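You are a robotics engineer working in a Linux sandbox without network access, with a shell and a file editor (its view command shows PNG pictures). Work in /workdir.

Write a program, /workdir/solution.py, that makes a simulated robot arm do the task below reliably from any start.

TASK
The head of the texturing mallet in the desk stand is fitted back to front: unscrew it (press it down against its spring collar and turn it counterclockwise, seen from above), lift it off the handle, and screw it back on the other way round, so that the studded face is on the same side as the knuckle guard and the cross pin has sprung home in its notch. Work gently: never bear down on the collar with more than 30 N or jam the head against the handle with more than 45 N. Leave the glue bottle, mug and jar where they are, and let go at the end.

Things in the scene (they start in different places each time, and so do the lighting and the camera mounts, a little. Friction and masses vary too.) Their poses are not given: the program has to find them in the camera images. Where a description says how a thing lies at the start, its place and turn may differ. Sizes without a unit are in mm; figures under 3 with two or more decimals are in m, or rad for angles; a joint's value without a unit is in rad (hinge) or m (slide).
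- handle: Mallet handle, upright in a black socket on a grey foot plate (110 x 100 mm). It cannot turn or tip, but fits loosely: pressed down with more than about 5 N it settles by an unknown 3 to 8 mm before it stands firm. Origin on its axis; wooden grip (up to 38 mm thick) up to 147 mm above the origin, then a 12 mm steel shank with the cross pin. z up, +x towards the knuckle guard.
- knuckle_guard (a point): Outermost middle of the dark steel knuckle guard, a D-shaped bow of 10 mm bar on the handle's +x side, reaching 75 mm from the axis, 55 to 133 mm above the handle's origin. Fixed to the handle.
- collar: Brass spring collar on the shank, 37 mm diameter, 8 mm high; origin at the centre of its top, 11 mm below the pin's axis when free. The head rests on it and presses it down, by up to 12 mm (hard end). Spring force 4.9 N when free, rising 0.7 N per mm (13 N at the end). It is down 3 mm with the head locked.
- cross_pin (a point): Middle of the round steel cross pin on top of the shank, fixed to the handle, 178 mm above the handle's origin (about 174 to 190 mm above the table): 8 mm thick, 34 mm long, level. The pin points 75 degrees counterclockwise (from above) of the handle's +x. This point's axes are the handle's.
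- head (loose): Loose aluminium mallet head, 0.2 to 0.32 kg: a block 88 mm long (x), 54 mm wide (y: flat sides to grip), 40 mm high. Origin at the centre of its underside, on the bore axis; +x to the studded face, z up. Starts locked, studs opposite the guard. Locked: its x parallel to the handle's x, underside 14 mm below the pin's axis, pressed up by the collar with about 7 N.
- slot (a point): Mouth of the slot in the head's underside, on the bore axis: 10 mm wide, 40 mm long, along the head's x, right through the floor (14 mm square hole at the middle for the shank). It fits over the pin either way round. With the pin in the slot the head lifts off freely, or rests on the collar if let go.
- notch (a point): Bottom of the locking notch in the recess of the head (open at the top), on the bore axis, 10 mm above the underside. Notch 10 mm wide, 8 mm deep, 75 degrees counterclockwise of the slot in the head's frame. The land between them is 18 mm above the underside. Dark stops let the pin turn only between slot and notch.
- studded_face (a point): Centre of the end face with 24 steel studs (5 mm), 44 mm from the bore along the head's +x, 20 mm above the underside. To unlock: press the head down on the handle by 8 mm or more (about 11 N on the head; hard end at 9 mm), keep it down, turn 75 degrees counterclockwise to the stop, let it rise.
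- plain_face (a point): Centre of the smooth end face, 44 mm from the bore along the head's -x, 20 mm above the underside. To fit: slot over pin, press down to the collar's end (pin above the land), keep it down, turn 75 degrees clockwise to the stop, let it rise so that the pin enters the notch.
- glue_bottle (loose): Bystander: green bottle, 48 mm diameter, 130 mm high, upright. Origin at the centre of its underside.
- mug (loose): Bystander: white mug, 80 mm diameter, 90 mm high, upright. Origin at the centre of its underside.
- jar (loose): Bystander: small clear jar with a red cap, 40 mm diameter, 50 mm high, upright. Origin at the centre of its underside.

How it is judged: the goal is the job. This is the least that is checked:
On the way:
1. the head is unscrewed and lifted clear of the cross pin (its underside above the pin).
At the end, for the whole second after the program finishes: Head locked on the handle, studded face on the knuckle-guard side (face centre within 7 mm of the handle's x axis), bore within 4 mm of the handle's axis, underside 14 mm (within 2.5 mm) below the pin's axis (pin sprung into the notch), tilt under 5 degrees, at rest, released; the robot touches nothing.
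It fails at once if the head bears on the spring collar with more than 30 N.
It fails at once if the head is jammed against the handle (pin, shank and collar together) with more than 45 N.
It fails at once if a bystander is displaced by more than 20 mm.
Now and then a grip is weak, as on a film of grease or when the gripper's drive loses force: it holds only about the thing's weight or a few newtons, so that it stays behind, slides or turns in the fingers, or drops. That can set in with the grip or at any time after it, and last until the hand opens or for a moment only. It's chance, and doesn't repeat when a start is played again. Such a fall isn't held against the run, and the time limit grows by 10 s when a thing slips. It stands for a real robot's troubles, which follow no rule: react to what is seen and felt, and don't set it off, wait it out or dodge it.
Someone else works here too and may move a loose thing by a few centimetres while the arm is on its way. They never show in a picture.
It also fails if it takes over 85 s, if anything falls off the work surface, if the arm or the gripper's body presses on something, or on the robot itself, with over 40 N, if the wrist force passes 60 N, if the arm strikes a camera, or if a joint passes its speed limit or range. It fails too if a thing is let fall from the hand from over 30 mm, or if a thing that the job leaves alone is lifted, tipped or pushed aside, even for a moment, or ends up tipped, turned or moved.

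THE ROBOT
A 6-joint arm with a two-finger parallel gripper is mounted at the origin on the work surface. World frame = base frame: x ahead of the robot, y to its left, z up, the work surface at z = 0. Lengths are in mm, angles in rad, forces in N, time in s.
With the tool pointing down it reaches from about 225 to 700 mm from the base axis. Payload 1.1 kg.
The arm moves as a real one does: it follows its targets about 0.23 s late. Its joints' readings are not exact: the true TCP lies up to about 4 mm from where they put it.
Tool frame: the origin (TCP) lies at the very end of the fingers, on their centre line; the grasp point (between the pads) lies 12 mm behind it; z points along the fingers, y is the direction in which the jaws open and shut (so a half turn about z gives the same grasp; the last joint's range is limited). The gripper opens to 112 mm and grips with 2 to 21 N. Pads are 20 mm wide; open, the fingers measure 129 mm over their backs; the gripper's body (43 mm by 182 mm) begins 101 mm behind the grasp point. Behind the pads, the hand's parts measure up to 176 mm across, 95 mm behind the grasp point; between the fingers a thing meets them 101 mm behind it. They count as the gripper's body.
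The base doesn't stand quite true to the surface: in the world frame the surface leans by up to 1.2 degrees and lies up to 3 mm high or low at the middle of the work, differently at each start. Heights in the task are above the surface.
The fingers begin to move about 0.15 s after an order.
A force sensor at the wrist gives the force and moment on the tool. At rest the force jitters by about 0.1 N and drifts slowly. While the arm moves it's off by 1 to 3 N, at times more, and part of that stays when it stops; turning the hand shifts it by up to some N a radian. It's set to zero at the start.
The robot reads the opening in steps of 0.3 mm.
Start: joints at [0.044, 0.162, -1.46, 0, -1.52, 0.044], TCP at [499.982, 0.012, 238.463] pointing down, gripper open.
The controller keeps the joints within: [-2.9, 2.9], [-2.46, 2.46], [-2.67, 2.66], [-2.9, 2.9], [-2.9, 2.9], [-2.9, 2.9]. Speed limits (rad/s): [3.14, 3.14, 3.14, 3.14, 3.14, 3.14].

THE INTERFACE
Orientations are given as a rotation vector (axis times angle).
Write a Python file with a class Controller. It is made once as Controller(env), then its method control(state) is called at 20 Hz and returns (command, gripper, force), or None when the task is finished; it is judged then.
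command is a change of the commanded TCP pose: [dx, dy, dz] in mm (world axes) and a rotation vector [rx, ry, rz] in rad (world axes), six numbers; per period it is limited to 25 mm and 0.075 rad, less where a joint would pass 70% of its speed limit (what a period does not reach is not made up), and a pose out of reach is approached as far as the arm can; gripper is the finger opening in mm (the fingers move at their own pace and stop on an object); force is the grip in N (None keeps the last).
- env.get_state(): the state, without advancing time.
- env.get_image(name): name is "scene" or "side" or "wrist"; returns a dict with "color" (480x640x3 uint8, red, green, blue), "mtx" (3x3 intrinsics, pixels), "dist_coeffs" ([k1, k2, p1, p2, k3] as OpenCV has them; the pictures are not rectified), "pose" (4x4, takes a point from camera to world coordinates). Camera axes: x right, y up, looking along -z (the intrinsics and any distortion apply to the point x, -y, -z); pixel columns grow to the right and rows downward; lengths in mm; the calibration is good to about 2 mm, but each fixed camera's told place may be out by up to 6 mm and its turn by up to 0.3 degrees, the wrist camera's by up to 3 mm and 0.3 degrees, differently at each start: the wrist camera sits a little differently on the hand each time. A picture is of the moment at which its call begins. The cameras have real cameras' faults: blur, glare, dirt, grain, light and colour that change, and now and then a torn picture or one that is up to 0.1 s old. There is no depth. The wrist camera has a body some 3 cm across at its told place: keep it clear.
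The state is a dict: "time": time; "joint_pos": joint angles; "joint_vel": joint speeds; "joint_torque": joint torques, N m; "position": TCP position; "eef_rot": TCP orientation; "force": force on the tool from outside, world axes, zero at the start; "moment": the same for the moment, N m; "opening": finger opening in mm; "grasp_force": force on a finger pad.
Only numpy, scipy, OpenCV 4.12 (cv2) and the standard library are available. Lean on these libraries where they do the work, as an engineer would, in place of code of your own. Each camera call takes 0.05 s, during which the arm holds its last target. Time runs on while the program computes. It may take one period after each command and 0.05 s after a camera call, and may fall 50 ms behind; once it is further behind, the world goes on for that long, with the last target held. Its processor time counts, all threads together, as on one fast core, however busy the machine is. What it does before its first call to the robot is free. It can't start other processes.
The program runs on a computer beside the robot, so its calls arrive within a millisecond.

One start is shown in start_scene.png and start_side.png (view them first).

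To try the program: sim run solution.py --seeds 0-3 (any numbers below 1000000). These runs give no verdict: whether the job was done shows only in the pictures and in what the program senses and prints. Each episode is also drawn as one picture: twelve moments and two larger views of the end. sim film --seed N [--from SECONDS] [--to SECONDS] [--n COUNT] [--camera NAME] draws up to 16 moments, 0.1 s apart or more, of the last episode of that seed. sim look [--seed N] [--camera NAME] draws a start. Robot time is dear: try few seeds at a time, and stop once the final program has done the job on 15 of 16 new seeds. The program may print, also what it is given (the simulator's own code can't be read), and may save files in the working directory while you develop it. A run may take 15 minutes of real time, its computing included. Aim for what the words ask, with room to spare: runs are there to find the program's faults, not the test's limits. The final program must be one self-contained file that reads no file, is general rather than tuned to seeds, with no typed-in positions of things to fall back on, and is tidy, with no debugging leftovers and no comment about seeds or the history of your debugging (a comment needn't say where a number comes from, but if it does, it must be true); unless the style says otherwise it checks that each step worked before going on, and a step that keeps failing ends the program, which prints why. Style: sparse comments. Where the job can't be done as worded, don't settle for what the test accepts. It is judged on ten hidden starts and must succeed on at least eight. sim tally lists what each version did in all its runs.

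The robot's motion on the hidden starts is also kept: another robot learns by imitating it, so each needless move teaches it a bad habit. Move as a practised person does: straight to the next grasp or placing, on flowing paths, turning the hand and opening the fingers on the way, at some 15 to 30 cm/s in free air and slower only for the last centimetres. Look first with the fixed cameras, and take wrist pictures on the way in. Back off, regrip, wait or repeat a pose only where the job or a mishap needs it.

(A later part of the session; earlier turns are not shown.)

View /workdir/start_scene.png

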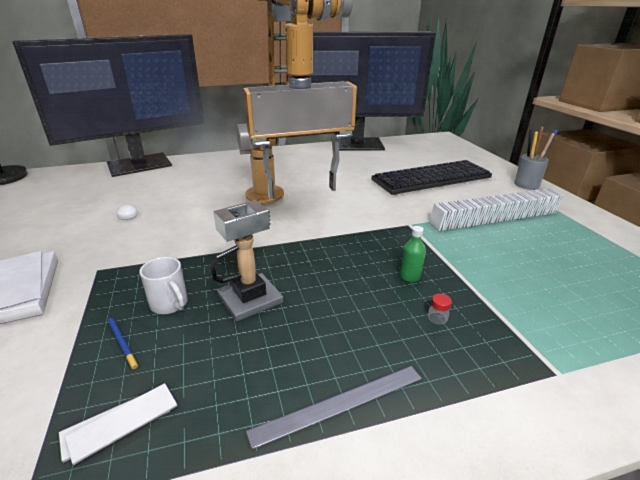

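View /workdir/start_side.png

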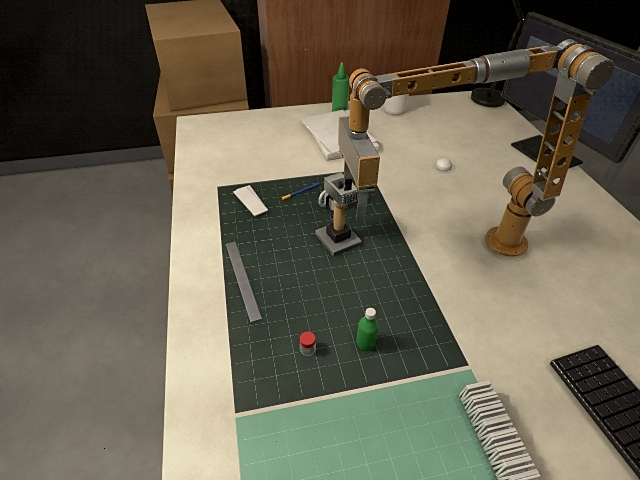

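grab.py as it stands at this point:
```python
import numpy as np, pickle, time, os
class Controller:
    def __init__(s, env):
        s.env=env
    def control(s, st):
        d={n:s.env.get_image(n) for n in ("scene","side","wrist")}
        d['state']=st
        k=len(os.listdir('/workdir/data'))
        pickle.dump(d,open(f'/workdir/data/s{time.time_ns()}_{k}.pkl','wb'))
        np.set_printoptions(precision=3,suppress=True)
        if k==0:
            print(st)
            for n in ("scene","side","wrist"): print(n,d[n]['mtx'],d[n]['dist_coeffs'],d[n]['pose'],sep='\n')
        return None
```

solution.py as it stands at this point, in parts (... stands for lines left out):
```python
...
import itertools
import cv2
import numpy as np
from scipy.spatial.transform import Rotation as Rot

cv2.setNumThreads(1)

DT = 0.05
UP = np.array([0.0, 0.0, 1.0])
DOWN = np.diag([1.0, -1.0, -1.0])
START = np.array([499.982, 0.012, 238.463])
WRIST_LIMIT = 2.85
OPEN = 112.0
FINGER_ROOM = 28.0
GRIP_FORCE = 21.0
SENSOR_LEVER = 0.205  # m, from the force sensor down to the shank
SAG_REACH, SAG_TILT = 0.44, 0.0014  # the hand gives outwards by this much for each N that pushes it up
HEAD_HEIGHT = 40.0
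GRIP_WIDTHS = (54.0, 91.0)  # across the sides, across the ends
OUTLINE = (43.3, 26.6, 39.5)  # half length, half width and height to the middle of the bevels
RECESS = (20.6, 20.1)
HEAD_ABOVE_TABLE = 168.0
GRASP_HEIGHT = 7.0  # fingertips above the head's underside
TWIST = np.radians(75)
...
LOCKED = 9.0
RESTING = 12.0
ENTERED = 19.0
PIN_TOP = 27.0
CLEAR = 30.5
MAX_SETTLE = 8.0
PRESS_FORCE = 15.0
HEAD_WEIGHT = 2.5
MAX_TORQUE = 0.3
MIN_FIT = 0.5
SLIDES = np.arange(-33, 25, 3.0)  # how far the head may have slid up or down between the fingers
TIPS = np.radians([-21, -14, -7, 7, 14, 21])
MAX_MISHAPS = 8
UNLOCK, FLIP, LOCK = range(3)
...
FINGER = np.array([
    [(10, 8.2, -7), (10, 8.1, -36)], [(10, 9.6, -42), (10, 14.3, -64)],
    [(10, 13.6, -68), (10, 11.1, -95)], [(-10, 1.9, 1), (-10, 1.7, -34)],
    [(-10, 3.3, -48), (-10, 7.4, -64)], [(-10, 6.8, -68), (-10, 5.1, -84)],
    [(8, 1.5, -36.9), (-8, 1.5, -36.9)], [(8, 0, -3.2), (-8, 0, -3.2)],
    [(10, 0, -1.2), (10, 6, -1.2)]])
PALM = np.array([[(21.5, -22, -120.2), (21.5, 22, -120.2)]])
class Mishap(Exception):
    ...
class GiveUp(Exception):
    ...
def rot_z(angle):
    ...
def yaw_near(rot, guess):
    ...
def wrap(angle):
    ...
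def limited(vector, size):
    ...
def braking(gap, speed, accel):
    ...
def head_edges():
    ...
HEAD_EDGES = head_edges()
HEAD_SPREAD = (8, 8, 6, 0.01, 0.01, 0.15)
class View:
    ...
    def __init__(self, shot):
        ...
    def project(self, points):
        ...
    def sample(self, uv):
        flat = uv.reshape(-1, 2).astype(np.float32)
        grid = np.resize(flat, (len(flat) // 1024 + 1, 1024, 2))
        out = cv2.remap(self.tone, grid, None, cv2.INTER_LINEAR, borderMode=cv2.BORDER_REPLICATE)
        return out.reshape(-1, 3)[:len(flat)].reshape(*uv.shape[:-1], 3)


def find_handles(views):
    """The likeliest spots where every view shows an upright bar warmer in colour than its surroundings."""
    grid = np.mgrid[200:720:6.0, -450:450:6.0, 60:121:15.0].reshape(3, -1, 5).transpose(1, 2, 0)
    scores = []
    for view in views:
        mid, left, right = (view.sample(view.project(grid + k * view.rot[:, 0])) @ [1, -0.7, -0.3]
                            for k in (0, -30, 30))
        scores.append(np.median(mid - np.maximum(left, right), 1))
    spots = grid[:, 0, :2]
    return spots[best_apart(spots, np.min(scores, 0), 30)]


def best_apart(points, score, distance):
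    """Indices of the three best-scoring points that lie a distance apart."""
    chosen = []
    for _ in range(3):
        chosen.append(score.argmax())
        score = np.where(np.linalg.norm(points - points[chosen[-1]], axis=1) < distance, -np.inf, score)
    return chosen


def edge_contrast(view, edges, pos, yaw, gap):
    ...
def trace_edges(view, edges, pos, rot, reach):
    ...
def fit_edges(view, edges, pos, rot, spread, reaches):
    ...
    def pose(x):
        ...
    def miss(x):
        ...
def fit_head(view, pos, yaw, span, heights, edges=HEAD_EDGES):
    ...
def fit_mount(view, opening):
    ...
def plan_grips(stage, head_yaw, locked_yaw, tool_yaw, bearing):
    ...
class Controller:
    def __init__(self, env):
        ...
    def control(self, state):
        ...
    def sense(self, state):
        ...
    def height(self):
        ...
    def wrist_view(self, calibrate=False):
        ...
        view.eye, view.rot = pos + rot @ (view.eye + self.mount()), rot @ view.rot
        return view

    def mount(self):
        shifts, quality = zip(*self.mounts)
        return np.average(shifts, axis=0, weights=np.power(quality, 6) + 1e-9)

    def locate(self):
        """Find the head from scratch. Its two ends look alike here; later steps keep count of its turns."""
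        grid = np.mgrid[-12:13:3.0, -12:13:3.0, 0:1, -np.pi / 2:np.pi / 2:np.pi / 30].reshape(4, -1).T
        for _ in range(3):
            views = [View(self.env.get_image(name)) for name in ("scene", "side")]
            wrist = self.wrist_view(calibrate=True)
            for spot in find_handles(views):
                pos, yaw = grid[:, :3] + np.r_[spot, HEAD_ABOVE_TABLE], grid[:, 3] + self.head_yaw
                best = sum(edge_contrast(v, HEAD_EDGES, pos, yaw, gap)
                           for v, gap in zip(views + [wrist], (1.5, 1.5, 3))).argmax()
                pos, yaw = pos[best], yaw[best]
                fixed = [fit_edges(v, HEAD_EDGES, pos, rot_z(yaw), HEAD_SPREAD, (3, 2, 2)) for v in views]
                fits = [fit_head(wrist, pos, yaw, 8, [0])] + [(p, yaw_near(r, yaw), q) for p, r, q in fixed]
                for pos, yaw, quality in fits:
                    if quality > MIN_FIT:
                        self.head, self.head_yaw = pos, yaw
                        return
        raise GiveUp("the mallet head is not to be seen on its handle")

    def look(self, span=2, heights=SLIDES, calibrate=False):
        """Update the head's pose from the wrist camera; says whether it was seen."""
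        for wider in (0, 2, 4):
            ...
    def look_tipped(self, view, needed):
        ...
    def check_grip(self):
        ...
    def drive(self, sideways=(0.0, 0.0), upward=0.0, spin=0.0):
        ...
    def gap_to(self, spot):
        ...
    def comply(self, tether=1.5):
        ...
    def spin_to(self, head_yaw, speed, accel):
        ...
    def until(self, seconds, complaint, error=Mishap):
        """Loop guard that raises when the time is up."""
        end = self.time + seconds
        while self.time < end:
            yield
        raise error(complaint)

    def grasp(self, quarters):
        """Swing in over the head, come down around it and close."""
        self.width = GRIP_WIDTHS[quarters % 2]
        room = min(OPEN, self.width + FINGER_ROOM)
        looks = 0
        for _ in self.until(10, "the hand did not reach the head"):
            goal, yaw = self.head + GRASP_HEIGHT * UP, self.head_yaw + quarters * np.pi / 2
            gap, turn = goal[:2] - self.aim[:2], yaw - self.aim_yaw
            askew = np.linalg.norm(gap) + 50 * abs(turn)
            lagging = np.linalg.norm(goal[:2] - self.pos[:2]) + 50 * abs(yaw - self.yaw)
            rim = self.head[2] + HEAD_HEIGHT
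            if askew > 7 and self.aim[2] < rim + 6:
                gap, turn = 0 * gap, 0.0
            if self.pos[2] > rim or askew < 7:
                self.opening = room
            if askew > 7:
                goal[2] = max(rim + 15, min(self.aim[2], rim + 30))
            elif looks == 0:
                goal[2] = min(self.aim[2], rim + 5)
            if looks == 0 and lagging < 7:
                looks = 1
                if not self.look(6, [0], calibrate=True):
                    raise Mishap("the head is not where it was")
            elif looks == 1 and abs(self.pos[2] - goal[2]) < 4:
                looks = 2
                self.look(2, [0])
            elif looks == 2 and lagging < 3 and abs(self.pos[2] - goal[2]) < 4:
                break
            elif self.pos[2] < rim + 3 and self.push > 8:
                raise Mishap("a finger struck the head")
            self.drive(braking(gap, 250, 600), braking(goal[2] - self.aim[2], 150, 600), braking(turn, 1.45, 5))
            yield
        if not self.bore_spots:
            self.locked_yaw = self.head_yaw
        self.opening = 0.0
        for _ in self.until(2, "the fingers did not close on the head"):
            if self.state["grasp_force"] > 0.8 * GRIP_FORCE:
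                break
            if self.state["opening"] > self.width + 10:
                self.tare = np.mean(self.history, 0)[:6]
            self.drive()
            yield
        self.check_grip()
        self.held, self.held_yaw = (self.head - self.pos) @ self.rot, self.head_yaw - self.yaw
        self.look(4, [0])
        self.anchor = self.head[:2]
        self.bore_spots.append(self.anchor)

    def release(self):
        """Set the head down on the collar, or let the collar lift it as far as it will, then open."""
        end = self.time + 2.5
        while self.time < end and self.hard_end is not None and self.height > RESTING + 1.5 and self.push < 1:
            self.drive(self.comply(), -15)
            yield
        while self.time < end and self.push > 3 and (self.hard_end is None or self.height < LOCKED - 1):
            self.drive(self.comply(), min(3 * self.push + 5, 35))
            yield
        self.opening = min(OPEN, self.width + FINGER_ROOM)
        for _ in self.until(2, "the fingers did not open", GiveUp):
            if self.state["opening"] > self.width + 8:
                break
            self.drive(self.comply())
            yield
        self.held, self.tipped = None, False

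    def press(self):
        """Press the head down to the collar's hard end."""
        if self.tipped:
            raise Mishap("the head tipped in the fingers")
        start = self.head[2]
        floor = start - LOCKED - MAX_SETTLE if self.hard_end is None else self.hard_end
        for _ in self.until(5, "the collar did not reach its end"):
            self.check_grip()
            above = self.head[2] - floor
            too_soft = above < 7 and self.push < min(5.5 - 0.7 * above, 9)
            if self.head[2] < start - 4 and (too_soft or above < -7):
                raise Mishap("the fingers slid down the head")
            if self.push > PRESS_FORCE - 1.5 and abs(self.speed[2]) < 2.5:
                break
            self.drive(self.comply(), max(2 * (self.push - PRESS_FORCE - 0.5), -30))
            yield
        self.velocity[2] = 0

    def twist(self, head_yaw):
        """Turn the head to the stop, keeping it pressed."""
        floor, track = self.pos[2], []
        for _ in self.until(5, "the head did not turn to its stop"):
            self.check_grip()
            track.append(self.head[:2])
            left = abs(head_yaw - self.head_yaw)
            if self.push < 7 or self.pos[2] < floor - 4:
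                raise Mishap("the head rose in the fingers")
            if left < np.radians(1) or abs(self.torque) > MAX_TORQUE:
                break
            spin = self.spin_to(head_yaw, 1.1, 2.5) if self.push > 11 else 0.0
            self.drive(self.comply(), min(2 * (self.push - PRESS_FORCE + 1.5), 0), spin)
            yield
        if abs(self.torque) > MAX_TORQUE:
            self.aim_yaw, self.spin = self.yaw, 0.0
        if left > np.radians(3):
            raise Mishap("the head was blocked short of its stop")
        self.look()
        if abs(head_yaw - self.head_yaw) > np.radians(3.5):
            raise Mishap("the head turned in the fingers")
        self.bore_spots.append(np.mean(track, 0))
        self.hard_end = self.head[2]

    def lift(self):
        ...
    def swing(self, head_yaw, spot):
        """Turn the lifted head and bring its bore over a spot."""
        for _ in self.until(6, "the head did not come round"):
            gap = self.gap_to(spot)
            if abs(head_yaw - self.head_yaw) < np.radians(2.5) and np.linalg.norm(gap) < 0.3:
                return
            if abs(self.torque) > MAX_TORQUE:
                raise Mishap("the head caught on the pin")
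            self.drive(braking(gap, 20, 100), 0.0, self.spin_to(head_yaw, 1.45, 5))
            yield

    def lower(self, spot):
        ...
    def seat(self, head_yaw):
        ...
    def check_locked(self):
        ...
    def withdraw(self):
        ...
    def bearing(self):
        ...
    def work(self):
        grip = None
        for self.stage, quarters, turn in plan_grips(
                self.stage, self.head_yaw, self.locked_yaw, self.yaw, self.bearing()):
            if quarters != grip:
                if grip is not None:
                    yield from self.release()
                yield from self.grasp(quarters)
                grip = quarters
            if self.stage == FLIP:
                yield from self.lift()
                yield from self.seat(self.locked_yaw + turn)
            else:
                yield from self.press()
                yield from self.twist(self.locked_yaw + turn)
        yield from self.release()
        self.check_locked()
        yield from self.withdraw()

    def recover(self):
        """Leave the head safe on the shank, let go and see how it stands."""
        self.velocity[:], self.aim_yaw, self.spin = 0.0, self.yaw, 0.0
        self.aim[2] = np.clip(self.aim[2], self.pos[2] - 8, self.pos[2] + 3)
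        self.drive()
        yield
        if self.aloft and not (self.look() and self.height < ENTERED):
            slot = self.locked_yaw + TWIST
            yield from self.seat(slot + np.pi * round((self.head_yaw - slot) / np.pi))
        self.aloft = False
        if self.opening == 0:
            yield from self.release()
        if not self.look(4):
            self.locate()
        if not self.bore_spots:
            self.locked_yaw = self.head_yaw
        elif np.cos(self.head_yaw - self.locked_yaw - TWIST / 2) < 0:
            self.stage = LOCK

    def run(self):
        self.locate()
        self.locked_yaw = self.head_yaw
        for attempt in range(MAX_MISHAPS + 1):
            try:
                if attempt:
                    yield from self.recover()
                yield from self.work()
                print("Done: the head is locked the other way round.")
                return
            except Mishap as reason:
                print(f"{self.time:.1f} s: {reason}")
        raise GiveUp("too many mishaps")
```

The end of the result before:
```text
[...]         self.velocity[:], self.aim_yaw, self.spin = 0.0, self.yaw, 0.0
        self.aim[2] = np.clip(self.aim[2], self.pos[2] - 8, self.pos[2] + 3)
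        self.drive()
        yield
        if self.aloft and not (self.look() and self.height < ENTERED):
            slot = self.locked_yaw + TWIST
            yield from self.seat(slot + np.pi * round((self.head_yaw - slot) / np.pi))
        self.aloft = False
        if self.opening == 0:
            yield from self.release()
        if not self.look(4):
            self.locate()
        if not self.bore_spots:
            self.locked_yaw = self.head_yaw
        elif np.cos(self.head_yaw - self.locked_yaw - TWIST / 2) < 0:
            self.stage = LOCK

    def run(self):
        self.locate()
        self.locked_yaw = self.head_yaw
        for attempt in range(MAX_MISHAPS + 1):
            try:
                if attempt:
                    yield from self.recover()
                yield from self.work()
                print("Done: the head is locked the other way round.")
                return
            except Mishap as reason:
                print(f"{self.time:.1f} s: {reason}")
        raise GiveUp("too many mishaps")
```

```bash
cd /workdir; python3 - <<'E'
s=open('solution.py').read()
def rep(a,b):
    global s
    assert s.count(a)==1,a
    s=s.replace(a,b)
def between(a,b,new):
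    global s
    i=s.index(a);j=s.index(b,i)
    s=s[:i]+new+s[j:]
rep("START = np.array([499.982, 0.012, 238.463])","START = np.array([499.982, 0.012, 238.463])  # the arm's first target")
rep("self.look(6, [0], calibrate=True)","self.look(6, [0], calibrate=not self.bore_spots)")
rep('''    def grasp(self, quarters):
        """Swing in over the head, come down around it and close."""''','''    def approach(self, quarters):
        """Swing in over the head and come down around it, taking wrist pictures on the way."""''')
between("        self.opening = 0.0\n","        self.check_grip()\n        self.held,",'''
    def grasp(self):
        self.opening, met = 0.0, np.inf
        for _ in self.until(2, "the fingers did not close on the head"):
            if self.state["opening"] > self.width + 10:
                self.tare = np.mean(self.history, 0)[:6]
            else:
                met = min(met, self.time)
            if self.state["grasp_force"] > 0.8 * GRIP_FORCE or self.time > met + 0.4:
                break
            self.drive()
            yield
''')
rep("                yield from self.grasp(quarters)\n","                yield from self.approach(quarters)\n                yield from self.grasp()\n")
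between("        end = self.time + 2.5\n","        self.opening = min(OPEN, self.width + FINGER_ROOM)\n        for",'''        end = self.time + 2.5
        while self.held is not None and self.time < end:
            height = 0.0 if self.hard_end is None else self.height
            if height > RESTING + 1.5 and self.push < 1:
                self.drive(self.comply(), -15)
            elif height < LOCKED - 1 and self.push > 3:
                self.drive(self.comply(), min(3 * self.push + 5, 35))
            else:
                break
            yield
''')
rep('''            if abs(self.torque) > MAX_TORQUE:
                raise Mishap("the head caught''','''            if self.state["opening"] < self.width - 5:
                raise GiveUp("the head has dropped off the handle")
            if abs(self.torque) > MAX_TORQUE or self.state["opening"] > self.width + 2.5:
                raise Mishap("the head caught''')
rep('''        self.aim[2] = np.clip(self.aim[2], self.pos[2] - 8, self.pos[2] + 3)
        self.drive()
        yield
''','''        self.aim[2] = np.clip(self.aim[2], self.pos[2] - (0 if self.opening else 8), self.pos[2] + 3)
        for _ in range(12):
            self.drive()
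            yield
            if abs(self.torque) < 0.7 * MAX_TORQUE and (self.opening == 0 or self.push < 4):
                break
''')
open('solution.py','w').write(s)
E
python3 -m pyflakes solution.py 2>/dev/null; sim run solution.py --seeds 100-107 | grep -v -e printed
```

```text
seed 100: ran (17.33 s, 0.13 s of it while the program computed)
  peaks (forces smoothed over 0.04 s; joint_speed as a share of its limit): {'wrist_N': 17.41, 'joint_speed': 0.47}
    Done: the head is locked the other way round.
seed 101: ran (17.16 s, 0.16 s of it while the program computed)
  peaks (forces smoothed over 0.04 s; joint_speed as a share of its limit): {'wrist_N': 15.64, 'joint_speed': 0.47}
    Done: the head is locked the other way round.
seed 102: ran (21.15 s, 0.15 s of it while the program computed)
  peaks (forces smoothed over 0.04 s; joint_speed as a share of its limit): {'wrist_N': 17.17, 'joint_speed': 0.47}
    Done: the head is locked the other way round.
seed 103: ran (16.66 s, 0.16 s of it while the program computed)
  peaks (forces smoothed over 0.04 s; joint_speed as a share of its limit): {'wrist_N': 16.52, 'joint_speed': 0.49}
    Done: the head is locked the other way round.
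seed 104: ran (17.33 s, 0.13 s of it while the program computed)
  peaks (forces smoothed over 0.04 s; joint_speed as a share of its limit): {'wrist_N': 17.09, 'joint_speed': 0.47}
    Done: the head is locked the other way round.
seed 105: ran (16.78 s, 0.13 s of it while the program computed)
  peaks (forces smoothed over 0.04 s; joint_speed as a share of its limit): {'wrist_N': 17.17, 'joint_speed': 0.46}
    Done: the head is locked the other way round.
seed 106: ran (17.35 s, 0.15 s of it while the program computed)
  peaks (forces smoothed over 0.04 s; joint_speed as a share of its limit): {'wrist_N': 16.98, 'joint_speed': 0.47}
    Done: the head is locked the other way round.
seed 107: ran (17.22 s, 0.17 s of it while the program computed)
  peaks (forces smoothed over 0.04 s; joint_speed as a share of its limit): {'wrist_N': 16.05, 'joint_speed': 0.5}
    Done: the head is locked the other way round.
seed 100 drawn, picture: /workdir/pics/film_53_100.png
seed 101 drawn, picture: /workdir/pics/film_53_101.png
seed 102 drawn, picture: /workdir/pics/film_53_102.png
seed 103 drawn, picture: /workdir/pics/film_53_103.png
seed 104 drawn, picture: /workdir/pics/film_53_104.png
seed 105 drawn, picture: /workdir/pics/film_53_105.png
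seed 106 drawn, picture: /workdir/pics/film_53_106.png
seed 107 drawn, picture: /workdir/pics/film_53_107.png
8 run
```

```bash
cd /workdir; sim run solution.py --seeds 108-115 | grep -v -e printed -e drawn; cat > ends.py <<'E'
import cv2,glob,numpy as np
t=[]
for s in range(100,116):
    im=cv2.imread(sorted(glob.glob(f'pics/film_*_{s}.png'))[-1])
    a=cv2.resize(im[675+140:675+340,190:390],(480,480),interpolation=cv2.INTER_CUBIC)
    cv2.putText(a,str(s),(5,25),0,.8,(0,255,255),2);t.append(a)
cv2.imwrite('z.png',np.vstack([np.hstack(t[i:i+4]) for i in range(0,16,4)]))
t=[cv2.resize(cv2.imread(sorted(glob.glob(f'pics/film_*_{s}.png'))[-1])[675+110:675+370,790:1050],(480,480),interpolation=cv2.INTER_CUBIC) for s in range(100,116)]
cv2.imwrite('z2.png',np.vstack([np.hstack(t[i:i+4]) for i in range(0,16,4)]))
E
python3 ends.py
```

View /workdir/z.png

View /workdir/z2.png

```text
seed 108: ran (20.31 s, 0.16 s of it while the program computed)
  peaks (forces smoothed over 0.04 s; joint_speed as a share of its limit): {'wrist_N': 17.08, 'joint_speed': 0.47}
    Done: the head is locked the other way round.
seed 109: ran (16.71 s, 0.16 s of it while the program computed)
  peaks (forces smoothed over 0.04 s; joint_speed as a share of its limit): {'wrist_N': 16.99, 'joint_speed': 0.6}
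    Done: the head is locked the other way round.
seed 110: ran (16.82 s, 0.12 s of it while the program computed)
  peaks (forces smoothed over 0.04 s; joint_speed as a share of its limit): {'wrist_N': 16.53, 'joint_speed': 0.47}
    Done: the head is locked the other way round.
seed 111: ran (2.92 s, 1.17 s of it while the program computed)
  peaks (forces smoothed over 0.04 s; joint_speed as a share of its limit): {'wrist_N': 0.48, 'joint_speed': 0.01}
    Stopped: the mallet head is not to be seen on its handle
seed 112: ran (17.07 s, 0.12 s of it while the program computed)
  peaks (forces smoothed over 0.04 s; joint_speed as a share of its limit): {'wrist_N': 16.49, 'joint_speed': 0.47}
    Done: the head is locked the other way round.
seed 113: ran (16.28 s, 0.13 s of it while the program computed)
  peaks (forces smoothed over 0.04 s; joint_speed as a share of its limit): {'wrist_N': 18.03, 'joint_speed': 0.5}
    Done: the head is locked the other way round.
seed 114: ran (17.32 s, 0.12 s of it while the program computed)
  peaks (forces smoothed over 0.04 s; joint_speed as a share of its limit): {'wrist_N': 16.17, 'joint_speed': 0.56}
    Done: the head is locked the other way round.
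seed 115: ran (16.45 s, 0.15 s of it while the program computed)
  peaks (forces smoothed over 0.04 s; joint_speed as a share of its limit): {'wrist_N': 18.01, 'joint_speed': 0.47}
    Done: the head is locked the other way round.
8 run
Traceback (most recent call last):
  File "/workdir/ends.py", line 4, in <module>
    im=cv2.imread(sorted(glob.glob(f'pics/film_*_{s}.png'))[-1])
                  ~~~~~~~~~~~~~~~~~~~~~~~~~~~~~~~~~~~~~~~~~^^^^
IndexError: list index out of range
```

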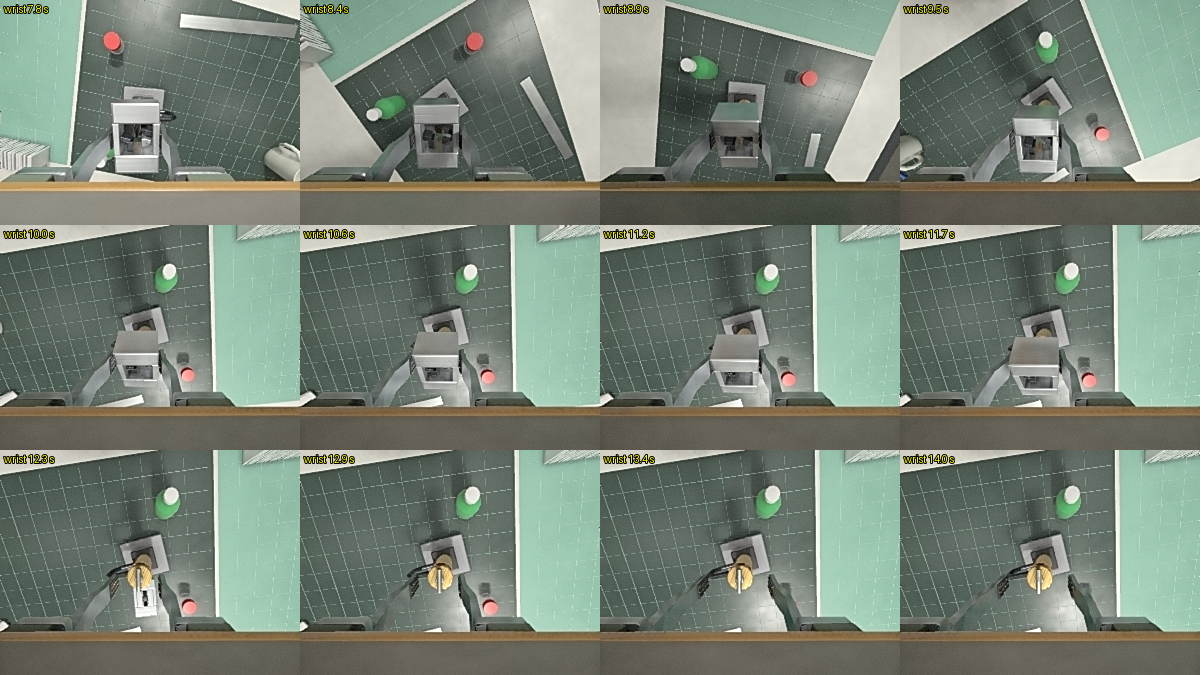

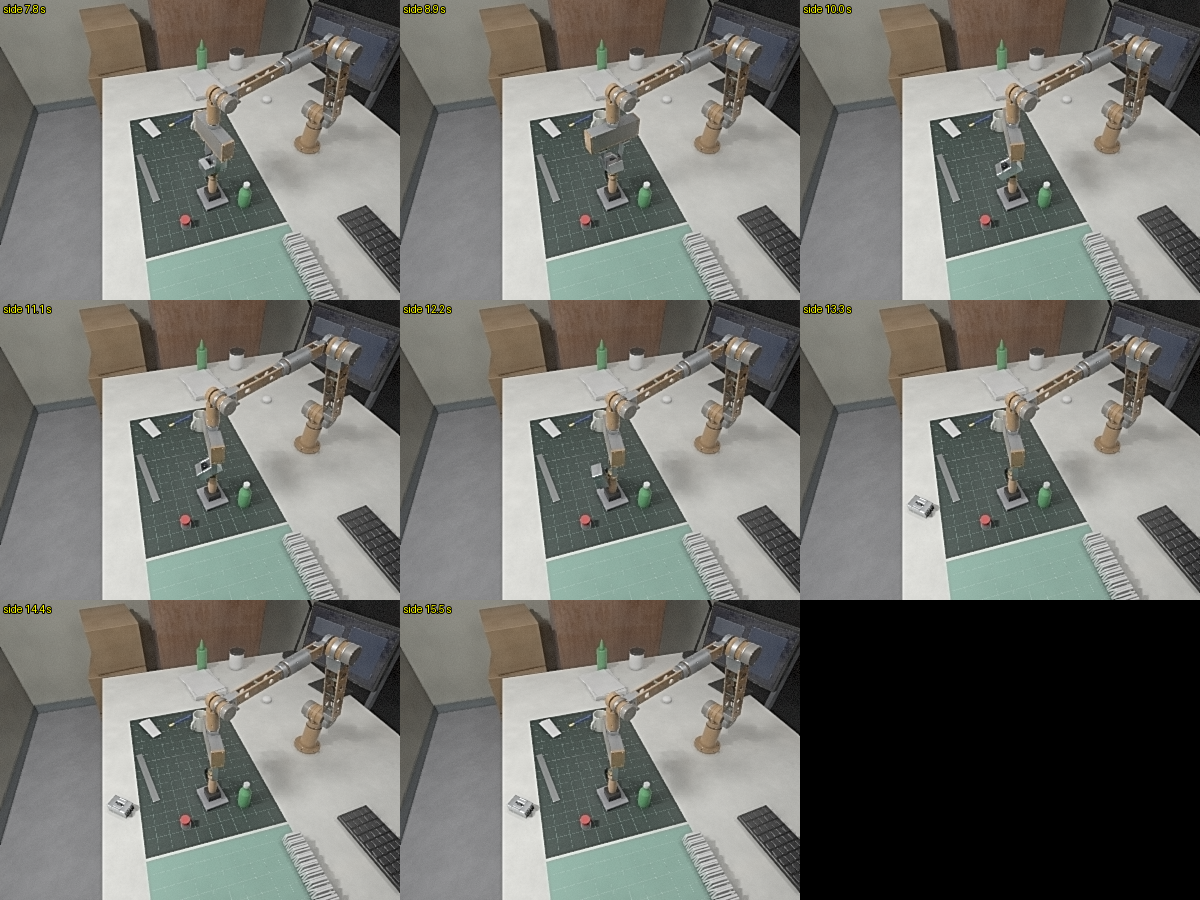

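```bash
cd /workdir; ls pics | tail -30 | tr '\n' ' '; sim run grab.py --seeds 111 >/dev/null; cat > t11.py <<'E'
import pickle,glob
from solution import *
d=pickle.load(open(sorted(glob.glob('data/*.pkl'))[-1],'rb'))
cv2.imwrite('z.png',np.hstack([d[n]['color'][:,:,::-1] for n in ('scene','side','wrist')]))
print(find_handles([View(d[n]) for n in ('scene','side')]))
E
python3 t11.py
```

View /workdir/z.png

```text
film_38_4.png film_39_5.png film_40_7.png film_41_21.png film_42_6.png film_43_7.png film_44_15.png film_45_8.png film_53_100.png film_53_101.png film_53_102.png film_53_103.png film_53_104.png film_53_105.png film_53_106.png film_53_107.png film_61_108.png film_61_109.png film_61_110.png film_61_112.png film_61_113.png film_61_114.png film_61_115.png look_1.png look_2.png look_3.png look_4.png part_0_15.png part_1_7.png part_2_7.png [[ 458. -150.]
 [ 572. -228.]
 [ 548. -156.]]
```

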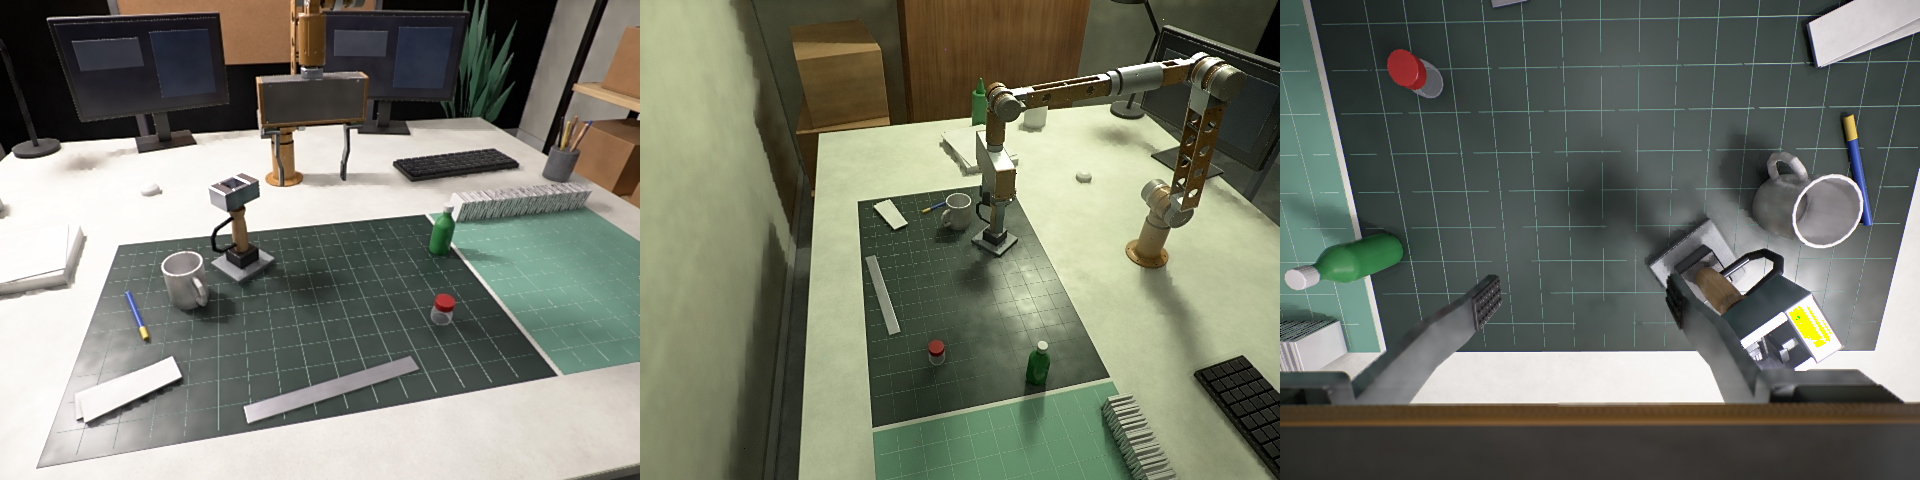

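```bash
cd /workdir; cp solution.py sol_v1.py; python3 - <<'E'
s=open('solution.py').read()
def rep(a,b):
    global s
    assert s.count(a)==1,a
    s=s.replace(a,b)
def between(a,b,new):
    global s
    i=s.index(a);j=s.index(b,i)
    s=s[:i]+new+s[j:]
between("def find_handles","def best_apart",'''def find_handles(views):
    """The likeliest spots for an upright bar warmer in colour than its surroundings; one view may be blocked."""
    grid = np.mgrid[200:720:6.0, -450:450:6.0, 60:121:15.0].reshape(3, -1, 5).transpose(1, 2, 0)
    spots, scores = grid[:, 0, :2], []
    for view in views:
        across = np.cross(UP, grid[:, 0] - view.eye)
        across = (across / (np.linalg.norm(across, axis=1, keepdims=True) + 1e-6))[:, None]
        mid, left, right = (view.sample(view.project(grid + k * across)) @ [1, -0.7, -0.3] for k in (0, -30, 30))
        scores.append(np.median(mid - np.maximum(left, right), 1))
    _, second, first = np.sort(scores, 0)
    return list(spots[best_apart(spots, second + 0.2 * first, 30)])


''')
between("    def locate","    def look(",'''    def locate(self):
        """Find the head from scratch; says whether it is sure. Later steps keep count of which end is which."""
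        views = [View(self.env.get_image(name)) for name in ("scene", "side")] + [self.wrist_view(calibrate=True)]
        grid = np.mgrid[-12:13:3.0, -12:13:3.0, 0:1, -np.pi / 2:np.pi / 2:np.pi / 30].reshape(4, -1).T
        guesses = []
        for spot in ([] if self.head is None else [self.head[:2]]) + find_handles(views):
            pos, yaw = grid[:, :3] + np.r_[spot, HEAD_ABOVE_TABLE], grid[:, 3] + self.head_yaw
            score = sum(edge_contrast(v, HEAD_EDGES, pos, yaw, gap) for v, gap in zip(views, (1.5, 1.5, 3)))
            guesses.append((score.max(), pos[score.argmax()], yaw[score.argmax()]))
            pos, yaw, quality = fit_head(views[2], *guesses[-1][1:], 8, [0, 6])
            if quality > MIN_FIT:
                self.head, self.head_yaw = pos, yaw
                return True
        _, self.head, self.head_yaw = max(guesses, key=lambda guess: guess[0])
        return False

''')
rep('''    def approach(self, quarters):''','''    def find(self):
        """Locate the head, moving over the best guess if the wrist camera cannot confirm it."""
        for _ in range(3):
            if self.locate():
                return
            goal = np.r_[self.head[:2], START[2]]
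            for _ in self.until(5, "the hand did not get over the mallet", GiveUp):
                gap = goal - self.aim
                self.drive(braking(gap[:2], 250, 600) * (gap[2] < 10), braking(gap[2], 150, 600))
                yield
                if np.linalg.norm(goal - self.pos) < 6:
                    break
        raise GiveUp("the mallet head is not to be seen on its handle")

    def approach(self, quarters):''')
rep("            self.locate()\n        if not self.bore","            yield from self.find()\n        if not self.bore")
rep("        self.locate()\n        self.locked_yaw","        yield from self.find()\n        self.locked_yaw")
open('solution.py','w').write(s)
E
cat > t12.py <<'E'
import pickle,glob,time
from solution import *
np.set_printoptions(precision=1,suppress=True,linewidth=200)
class Env:
    def __init__(s,d):s.d=d
    def get_state(s):return s.d['state']
    def get_image(s,n):return s.d[n]
D=[(pickle.load(open(f,'rb')),None) for f in sorted(glob.glob('data/*.pkl'))]
for f in sorted(glob.glob('log/e*'))[1:]:
    L,I,K=pickle.load(open(f,'rb'));d={n:sh for n,sh,st in I[:3]};d['state']=I[2][2];D.append((d,K[2][4]))
for d,tr in D:
    c=Controller(Env(d));c.sense(d['state']);t=time.process_time();ok=c.locate();t=time.process_time()-t
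    sp=find_handles([View(d[n]) for n in ('scene','side','wrist')])
    print(ok,c.head,round(np.degrees(c.head_yaw)),'spot off',np.linalg.norm(np.array(sp)-c.head[:2],axis=1),'' if tr is None else c.head-tr[0],round(t,2))
E
python3 t12.py
```

```text
True [503.5   6.6 174.5] -91 spot off [  8.5 328.  301.4]  0.18
True [544.   80.  170.7] -32 spot off [182.6  16.1 241.6]  0.18
True [479.3  16.  168.5] -57 spot off [  3.3 310.6 302.2]  0.18
True [556.8 -42.9 175.2] 84 spot off [ 11.2  30.4 301.7]  0.18
True [593.9 111.1 181.7] -92 spot off [  4.9 183.4 209.4]  0.19
True [452.6  57.5 177.8] -71 spot off [  8.5 334.2 294.4]  0.19
True [510.8 145.4 172.9] -77 spot off [152.9  12.8 196.4]  0.19
True [543.2 166.4 179.6] -81 spot off [ 14.4 166.5  18. ]  0.2
True [495.6  60.2 174.4] -43 spot off [  6.4 287.  225.7]  0.19
True [636.8 -23.7 172.7] -43 spot off [  6.4 276.7 348.1]  0.2
True [545.2 -28.8 175.7] -87 spot off [ 21.3  11.2 284.4]  0.32
True [589.6 -67.4 172.7] 84 spot off [ 10.6  41.1 279.1]  0.19
True [ 452.3 -154.   168.4] 39 spot off [ 11.9  31.3 396.4]  0.19
True [544.   80.1 170.6] -32 spot off [182.6  16.2 241.6] [ 0.6 -0.3  3.5] 0.19
True [510.9 145.4 173. ] -77 spot off [152.9  12.8 196.4] [-0.3 -0.7  2. ] 0.18
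True [479.4  15.9 168.7] -57 spot off [  3.4 310.6 302.3] [-0.2  0.7  1.8] 0.18
True [503.6   6.5 174.7] -91 spot off [  8.4 328.  301.5] [-0.   0.   3.3] 0.19
True [593.8 111.  181.9] -92 spot off [  4.9 183.6 209.5] [-1.3  0.4  3.9] 0.19
True [495.7  60.1 174.7] -43 spot off [  6.3 287.  225.7] [-0.4 -1.5  1.5] 0.19
True [543.2 166.4 179.6] -81 spot off [ 14.4 166.5  18. ] [-1.7  0.3 -0.3] 0.19
True [636.8 -23.7 172.7] -43 spot off [  6.4 276.7 348.1] [ 0.2  0.4 -0.2] 0.18
True [452.4  57.6 177.4] -71 spot off [  8.4 334.3 294.5] [-0.6 -1.   0.1] 0.2
True [507.6  80.5 171.4] -84 spot off [  5.6 167.  202.3] [0.2 0.6 2.1] 0.2
True [474.1  84.3 176.6] -79 spot off [ 11.6 302.3  23.4] [ 1.  -0.5  0.7] 0.19
True [495.1  63.9 174.5] -38 spot off [  6.3 242.5 268. ] [-0.8 -1.3 -0.3] 0.19
True [527.5  73.9 169.8] 87 spot off [  4.8 206.1 176.6] [-1.7  0.8  0.4] 0.19
True [526.4 -53.5 168.8] -52 spot off [  6.   37.5 406.8] [0.9 0.6 1. ] 0.19
True [561.2  25.7 175.3] -90 spot off [  4.4 303.5  40.6] [-0.1  0.8 -0.1] 0.19
True [503.6 -88.6 172.1] -72 spot off [  8.2 364.  333.9] [0.6 1.2 0.3] 0.19
True [510.4  -5.7 168.9] -61 spot off [  7.6  23.3 237.2] [-1.6 -0.2 -1.9] 0.19
True [ 573.1 -119.1  174.9] -62 spot off [  5.  369.  333.6] [-2.6 -2.3 -0.6] 0.21
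True [538.1 -47.9 166.8] -48 spot off [  9.9 320.  342.7] [-1.4 -0.8 -2.2] 0.19
True [567.8 -58.7 175.8] -75 spot off [ 31.9   7.9 320.8] [  6.  -21.6   2.8] 0.2
True [603.2   3.2 174.7] 90 spot off [  3.1  27.4 234. ] [ 0.4 -1.6 -2.3] 0.18
True [510.9 145.4 173. ] -77 spot off [152.9  12.8 196.4] [-0.2 -0.  -0.2] 0.19
True [ 573.1 -119.1  174.9] -62 spot off [  5.  369.  333.6] [-0.7  1.8  0.4] 0.19
True [603.2   3.2 174.7] 90 spot off [  3.1  27.4 234. ] [ 0.4 -0.9 -1.8] 0.19
True [593.8 111.  181.9] -92 spot off [  4.9 183.6 209.5] [-1.4 -0.8  1.7] 0.19
True [510.9 145.4 173. ] -77 spot off [152.9  12.8 196.4] [-0.   0.2 -0.5] 0.2
True [603.2   3.2 174.7] 90 spot off [  3.1  27.4 234. ] [ 0.4 -1.2 -0.9] 0.2
True [452.4  57.6 177.4] -71 spot off [  8.4 334.3 294.5] [-0.5 -1.1  0.3] 0.19
True [543.2 166.4 179.6] -81 spot off [ 14.4 166.5  18. ] [-2. -0.  2.] 0.18
True [527.5  73.9 169.8] 87 spot off [  4.8 206.1 176.6] [-1.8  0.4 -0.1] 0.18
True [495.7  60.1 174.7] -43 spot off [  6.3 287.  225.7] [-0.4 -1.4  1.6] 0.18
```

```bash
cd /workdir; python3 - <<'E'
s=open('solution.py').read()
def rep(a,b):
    global s
    assert s.count(a)==1,a
    s=s.replace(a,b)
def between(a,b,new):
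    global s
    i=s.index(a);j=s.index(b,i)
    s=s[:i]+new+s[j:]
rep("The likeliest spots for an upright bar warmer in colour than its surroundings; one view may be blocked.","For each pair of views, the likeliest spot for an upright bar warmer in colour than its surroundings.")
between("    _, second, first","\n\ndef best_apart",'''    return [spots[np.minimum(a, b).argmax()] for a, b in itertools.combinations(scores, 2)]
''')
between("            guesses.append(","    def look(",'''            pos, yaw = pos[score.argmax()], yaw[score.argmax()]
            guesses.append((score.max(), pos, yaw, fit_head(views[2], pos, yaw, 8, [0, 6])))
            if guesses[-1][3][2] > MIN_FIT + 0.2:
                guesses = guesses[-1:]
                break
        _, pos, yaw, fit = max(guesses, key=lambda guess: guess[0])
        sure = fit[2] > MIN_FIT
        self.head, self.head_yaw = fit[:2] if sure else (pos, yaw)
        return sure

''')
open('solution.py','w').write(s)
E
python3 t12.py
```

```text
True [503.5   6.6 174.5] -91 spot off [ 8.5 14.5 14.5]  0.23
True [543.9  80.  170.6] -32 spot off [ 10.8 182.6  16.1]  0.24
True [479.3  16.  168.5] -57 spot off [ 3.3 22.2 20.3]  0.54
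True [556.8 -42.9 175.2] 84 spot off [ 7.6  5.8 11.2]  0.53
True [593.9 111.1 181.7] -92 spot off [ 3.7 13.5 18.1]  0.24
True [452.6  57.5 177.8] -71 spot off [  8.5  17.7 339. ]  0.55
True [510.8 145.4 172.9] -77 spot off [ 12.8 152.9  14.3]  0.23
True [543.2 166.4 179.6] -81 spot off [14.4 10.4 12.7]  0.23
True [495.6  60.2 174.4] -43 spot off [  7.3  40.4 273.7]  0.21
True [636.8 -23.7 172.7] -43 spot off [  6.4 276.7 206.2]  0.21
True [545.2 -28.8 175.7] -87 spot off [11.2 10.4 21.3]  0.2
True [589.6 -67.4 172.7] 84 spot off [10.6 16.3 13.2]  0.2
True [ 452.3 -154.   168.4] 39 spot off [ 7.  11.9  7. ]  0.42
True [544.   80.1 170.7] -32 spot off [ 10.8 182.6  16.2] [ 0.6 -0.3  3.6] 0.18
True [510.9 145.4 173. ] -77 spot off [ 12.8 152.9  14.2] [-0.3 -0.7  2. ] 0.19
True [479.4  15.9 168.7] -57 spot off [ 3.4 22.2 20.3] [-0.2  0.7  1.7] 0.31
True [503.6   6.5 174.7] -91 spot off [ 8.4 14.4 14.4] [-0.   0.   3.3] 0.18
True [593.8 111.  181.9] -92 spot off [ 3.7 13.3 17.9] [-1.3  0.4  3.9] 0.18
True [495.7  60.1 174.7] -43 spot off [  7.3  40.3 273.8] [-0.4 -1.5  1.5] 0.18
True [543.2 166.4 179.6] -81 spot off [14.4 10.5 12.7] [-1.7  0.3 -0.3] 0.18
True [636.8 -23.7 172.7] -43 spot off [  6.4 276.7 206.3] [ 0.2  0.4 -0.2] 0.17
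True [452.4  57.6 177.4] -71 spot off [  8.4  17.9 338.9] [-0.6 -1.   0.1] 0.42
True [507.6  80.5 171.4] -84 spot off [ 5.6 28.5  8.4] [0.2 0.6 2.1] 0.42
True [474.1  84.3 176.6] -79 spot off [11.6 13.9 14.1] [ 1.  -0.5  0.7] 0.19
True [495.1  63.9 174.5] -38 spot off [  6.3 267.5  40.5] [-0.8 -1.3 -0.3] 0.18
True [527.5  73.9 169.8] 87 spot off [  4.8 208.8   8.6] [-1.7  0.8  0.4] 0.18
True [526.4 -53.5 168.8] -52 spot off [  6.  357.5  37.5] [0.9 0.6 1. ] 0.18
True [561.2  25.7 175.3] -90 spot off [4.4 4.4 4.4] [-0.1  0.8 -0.1] 0.41
True [503.6 -88.6 172.1] -72 spot off [ 8.2  9.6 13.6] [0.6 1.2 0.3] 0.18
True [510.4  -5.7 168.9] -61 spot off [ 7.6 17.6 57.2] [-1.6 -0.2 -1.9] 0.18
True [ 573.1 -119.1  174.9] -62 spot off [ 5.  31.  43.1] [-2.6 -2.3 -0.6] 0.42
True [538.1 -47.9 166.8] -48 spot off [ 9.9 34.2 31.1] [-1.4 -0.8 -2.2] 0.18
True [561.8 -37.1 174.4] -75 spot off [7.9 7.9 6.4] [0.  0.  1.4] 0.18
True [603.2   3.2 174.7] 90 spot off [ 3.1 17.1 46.1] [ 0.4 -1.6 -2.3] 0.18
True [510.9 145.4 173. ] -77 spot off [ 12.8 152.9  14.2] [-0.2 -0.  -0.2] 0.18
True [ 573.1 -119.1  174.9] -62 spot off [ 5.  31.  43.1] [-0.7  1.8  0.4] 0.41
True [603.2   3.2 174.7] 90 spot off [ 3.1 17.1 46.1] [ 0.4 -0.9 -1.8] 0.18
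True [593.8 111.  181.9] -92 spot off [ 3.7 13.3 17.9] [-1.4 -0.8  1.7] 0.19
True [510.9 145.4 173. ] -77 spot off [ 12.8 152.9  14.2] [-0.   0.2 -0.5] 0.19
True [603.2   3.2 174.7] 90 spot off [ 3.1 17.1 46.1] [ 0.4 -1.2 -0.9] 0.18
True [452.4  57.6 177.4] -71 spot off [  8.4  17.9 338.9] [-0.5 -1.1  0.3] 0.41
True [543.2 166.4 179.6] -81 spot off [14.4 10.5 12.7] [-2. -0.  2.] 0.18
True [527.5  73.9 169.8] 87 spot off [  4.8 208.8   8.6] [-1.8  0.4 -0.1] 0.19
True [495.7  60.1 174.7] -43 spot off [  7.3  40.3 273.8] [-0.4 -1.4  1.6] 0.18
```

```bash
cd /workdir; sed -i 's/np.mgrid\[-12:13:3.0, -12:13:3.0,/np.mgrid[-15:16:3.0, -15:16:3.0,/' solution.py; python3 t12.py | awk '{print $1}' | sort | uniq -c
(cat solution.py; cat <<'E'

_loc=Controller.locate
def _l(s):
    first=s.head is None
    r=_loc(s);print('locate',r,s.head.round(1))
    if first: s.head=s.head+[12,-9,0];return False
    return r
Controller.locate=_l
E
) > dev_find.py; sim run dev_find.py --seeds 111 | grep -v printed; sim run solution.py --seeds 200-207 | grep -v -e printed -e drawn
```

```text
      1 False
     43 True
seed 111: ran (18.7 s, 1.25 s of it while the program computed)
  peaks (forces smoothed over 0.04 s; joint_speed as a share of its limit): {'wrist_N': 17.31, 'joint_speed': 0.47}
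    locate False [ 431. -150.  168.]
    locate True [ 438.6 -152.1  176.4]
    Done: the head is locked the other way round.
seed 111 drawn, picture: /workdir/pics/film_63_111.png
1 run
seed 200: ran (19.8 s, 0.2 s of it while the program computed)
  peaks (forces smoothed over 0.04 s; joint_speed as a share of its limit): {'wrist_N': 17.04, 'joint_speed': 0.47}
    Done: the head is locked the other way round.
seed 201: ran (16.49 s, 0.19 s of it while the program computed)
  peaks (forces smoothed over 0.04 s; joint_speed as a share of its limit): {'wrist_N': 17.49, 'joint_speed': 0.47}
    Done: the head is locked the other way round.
seed 202: ran (16.22 s, 0.22 s of it while the program computed)
  peaks (forces smoothed over 0.04 s; joint_speed as a share of its limit): {'wrist_N': 17.96, 'joint_speed': 0.47}
    Done: the head is locked the other way round.
seed 203: ran (24.58 s, 0.18 s of it while the program computed)
  peaks (forces smoothed over 0.04 s; joint_speed as a share of its limit): {'wrist_N': 16.99, 'joint_speed': 0.47}
    3.0 s: the fingers slid down the head
    5.1 s: the fingers slid down the head
    Done: the head is locked the other way round.
seed 204: ran (17.01 s, 0.26 s of it while the program computed)
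  peaks (forces smoothed over 0.04 s; joint_speed as a share of its limit): {'wrist_N': 17.41, 'joint_speed': 0.54}
    Done: the head is locked the other way round.
seed 205: ran (20.28 s, 0.28 s of it while the program computed)
  peaks (forces smoothed over 0.04 s; joint_speed as a share of its limit): {'wrist_N': 16.88, 'joint_speed': 0.47}
    Done: the head is locked the other way round.
seed 206: ran (22.52 s, 0.92 s of it while the program computed)
  peaks (forces smoothed over 0.04 s; joint_speed as a share of its limit): {'wrist_N': 14.5, 'joint_speed': 0.47}
    Done: the head is locked the other way round.
seed 207: ran (19.71 s, 0.21 s of it while the program computed)
  peaks (forces smoothed over 0.04 s; joint_speed as a share of its limit): {'wrist_N': 15.81, 'joint_speed': 0.47}
    3.4 s: the fingers slid down the head
    Done: the head is locked the other way round.
8 run
```

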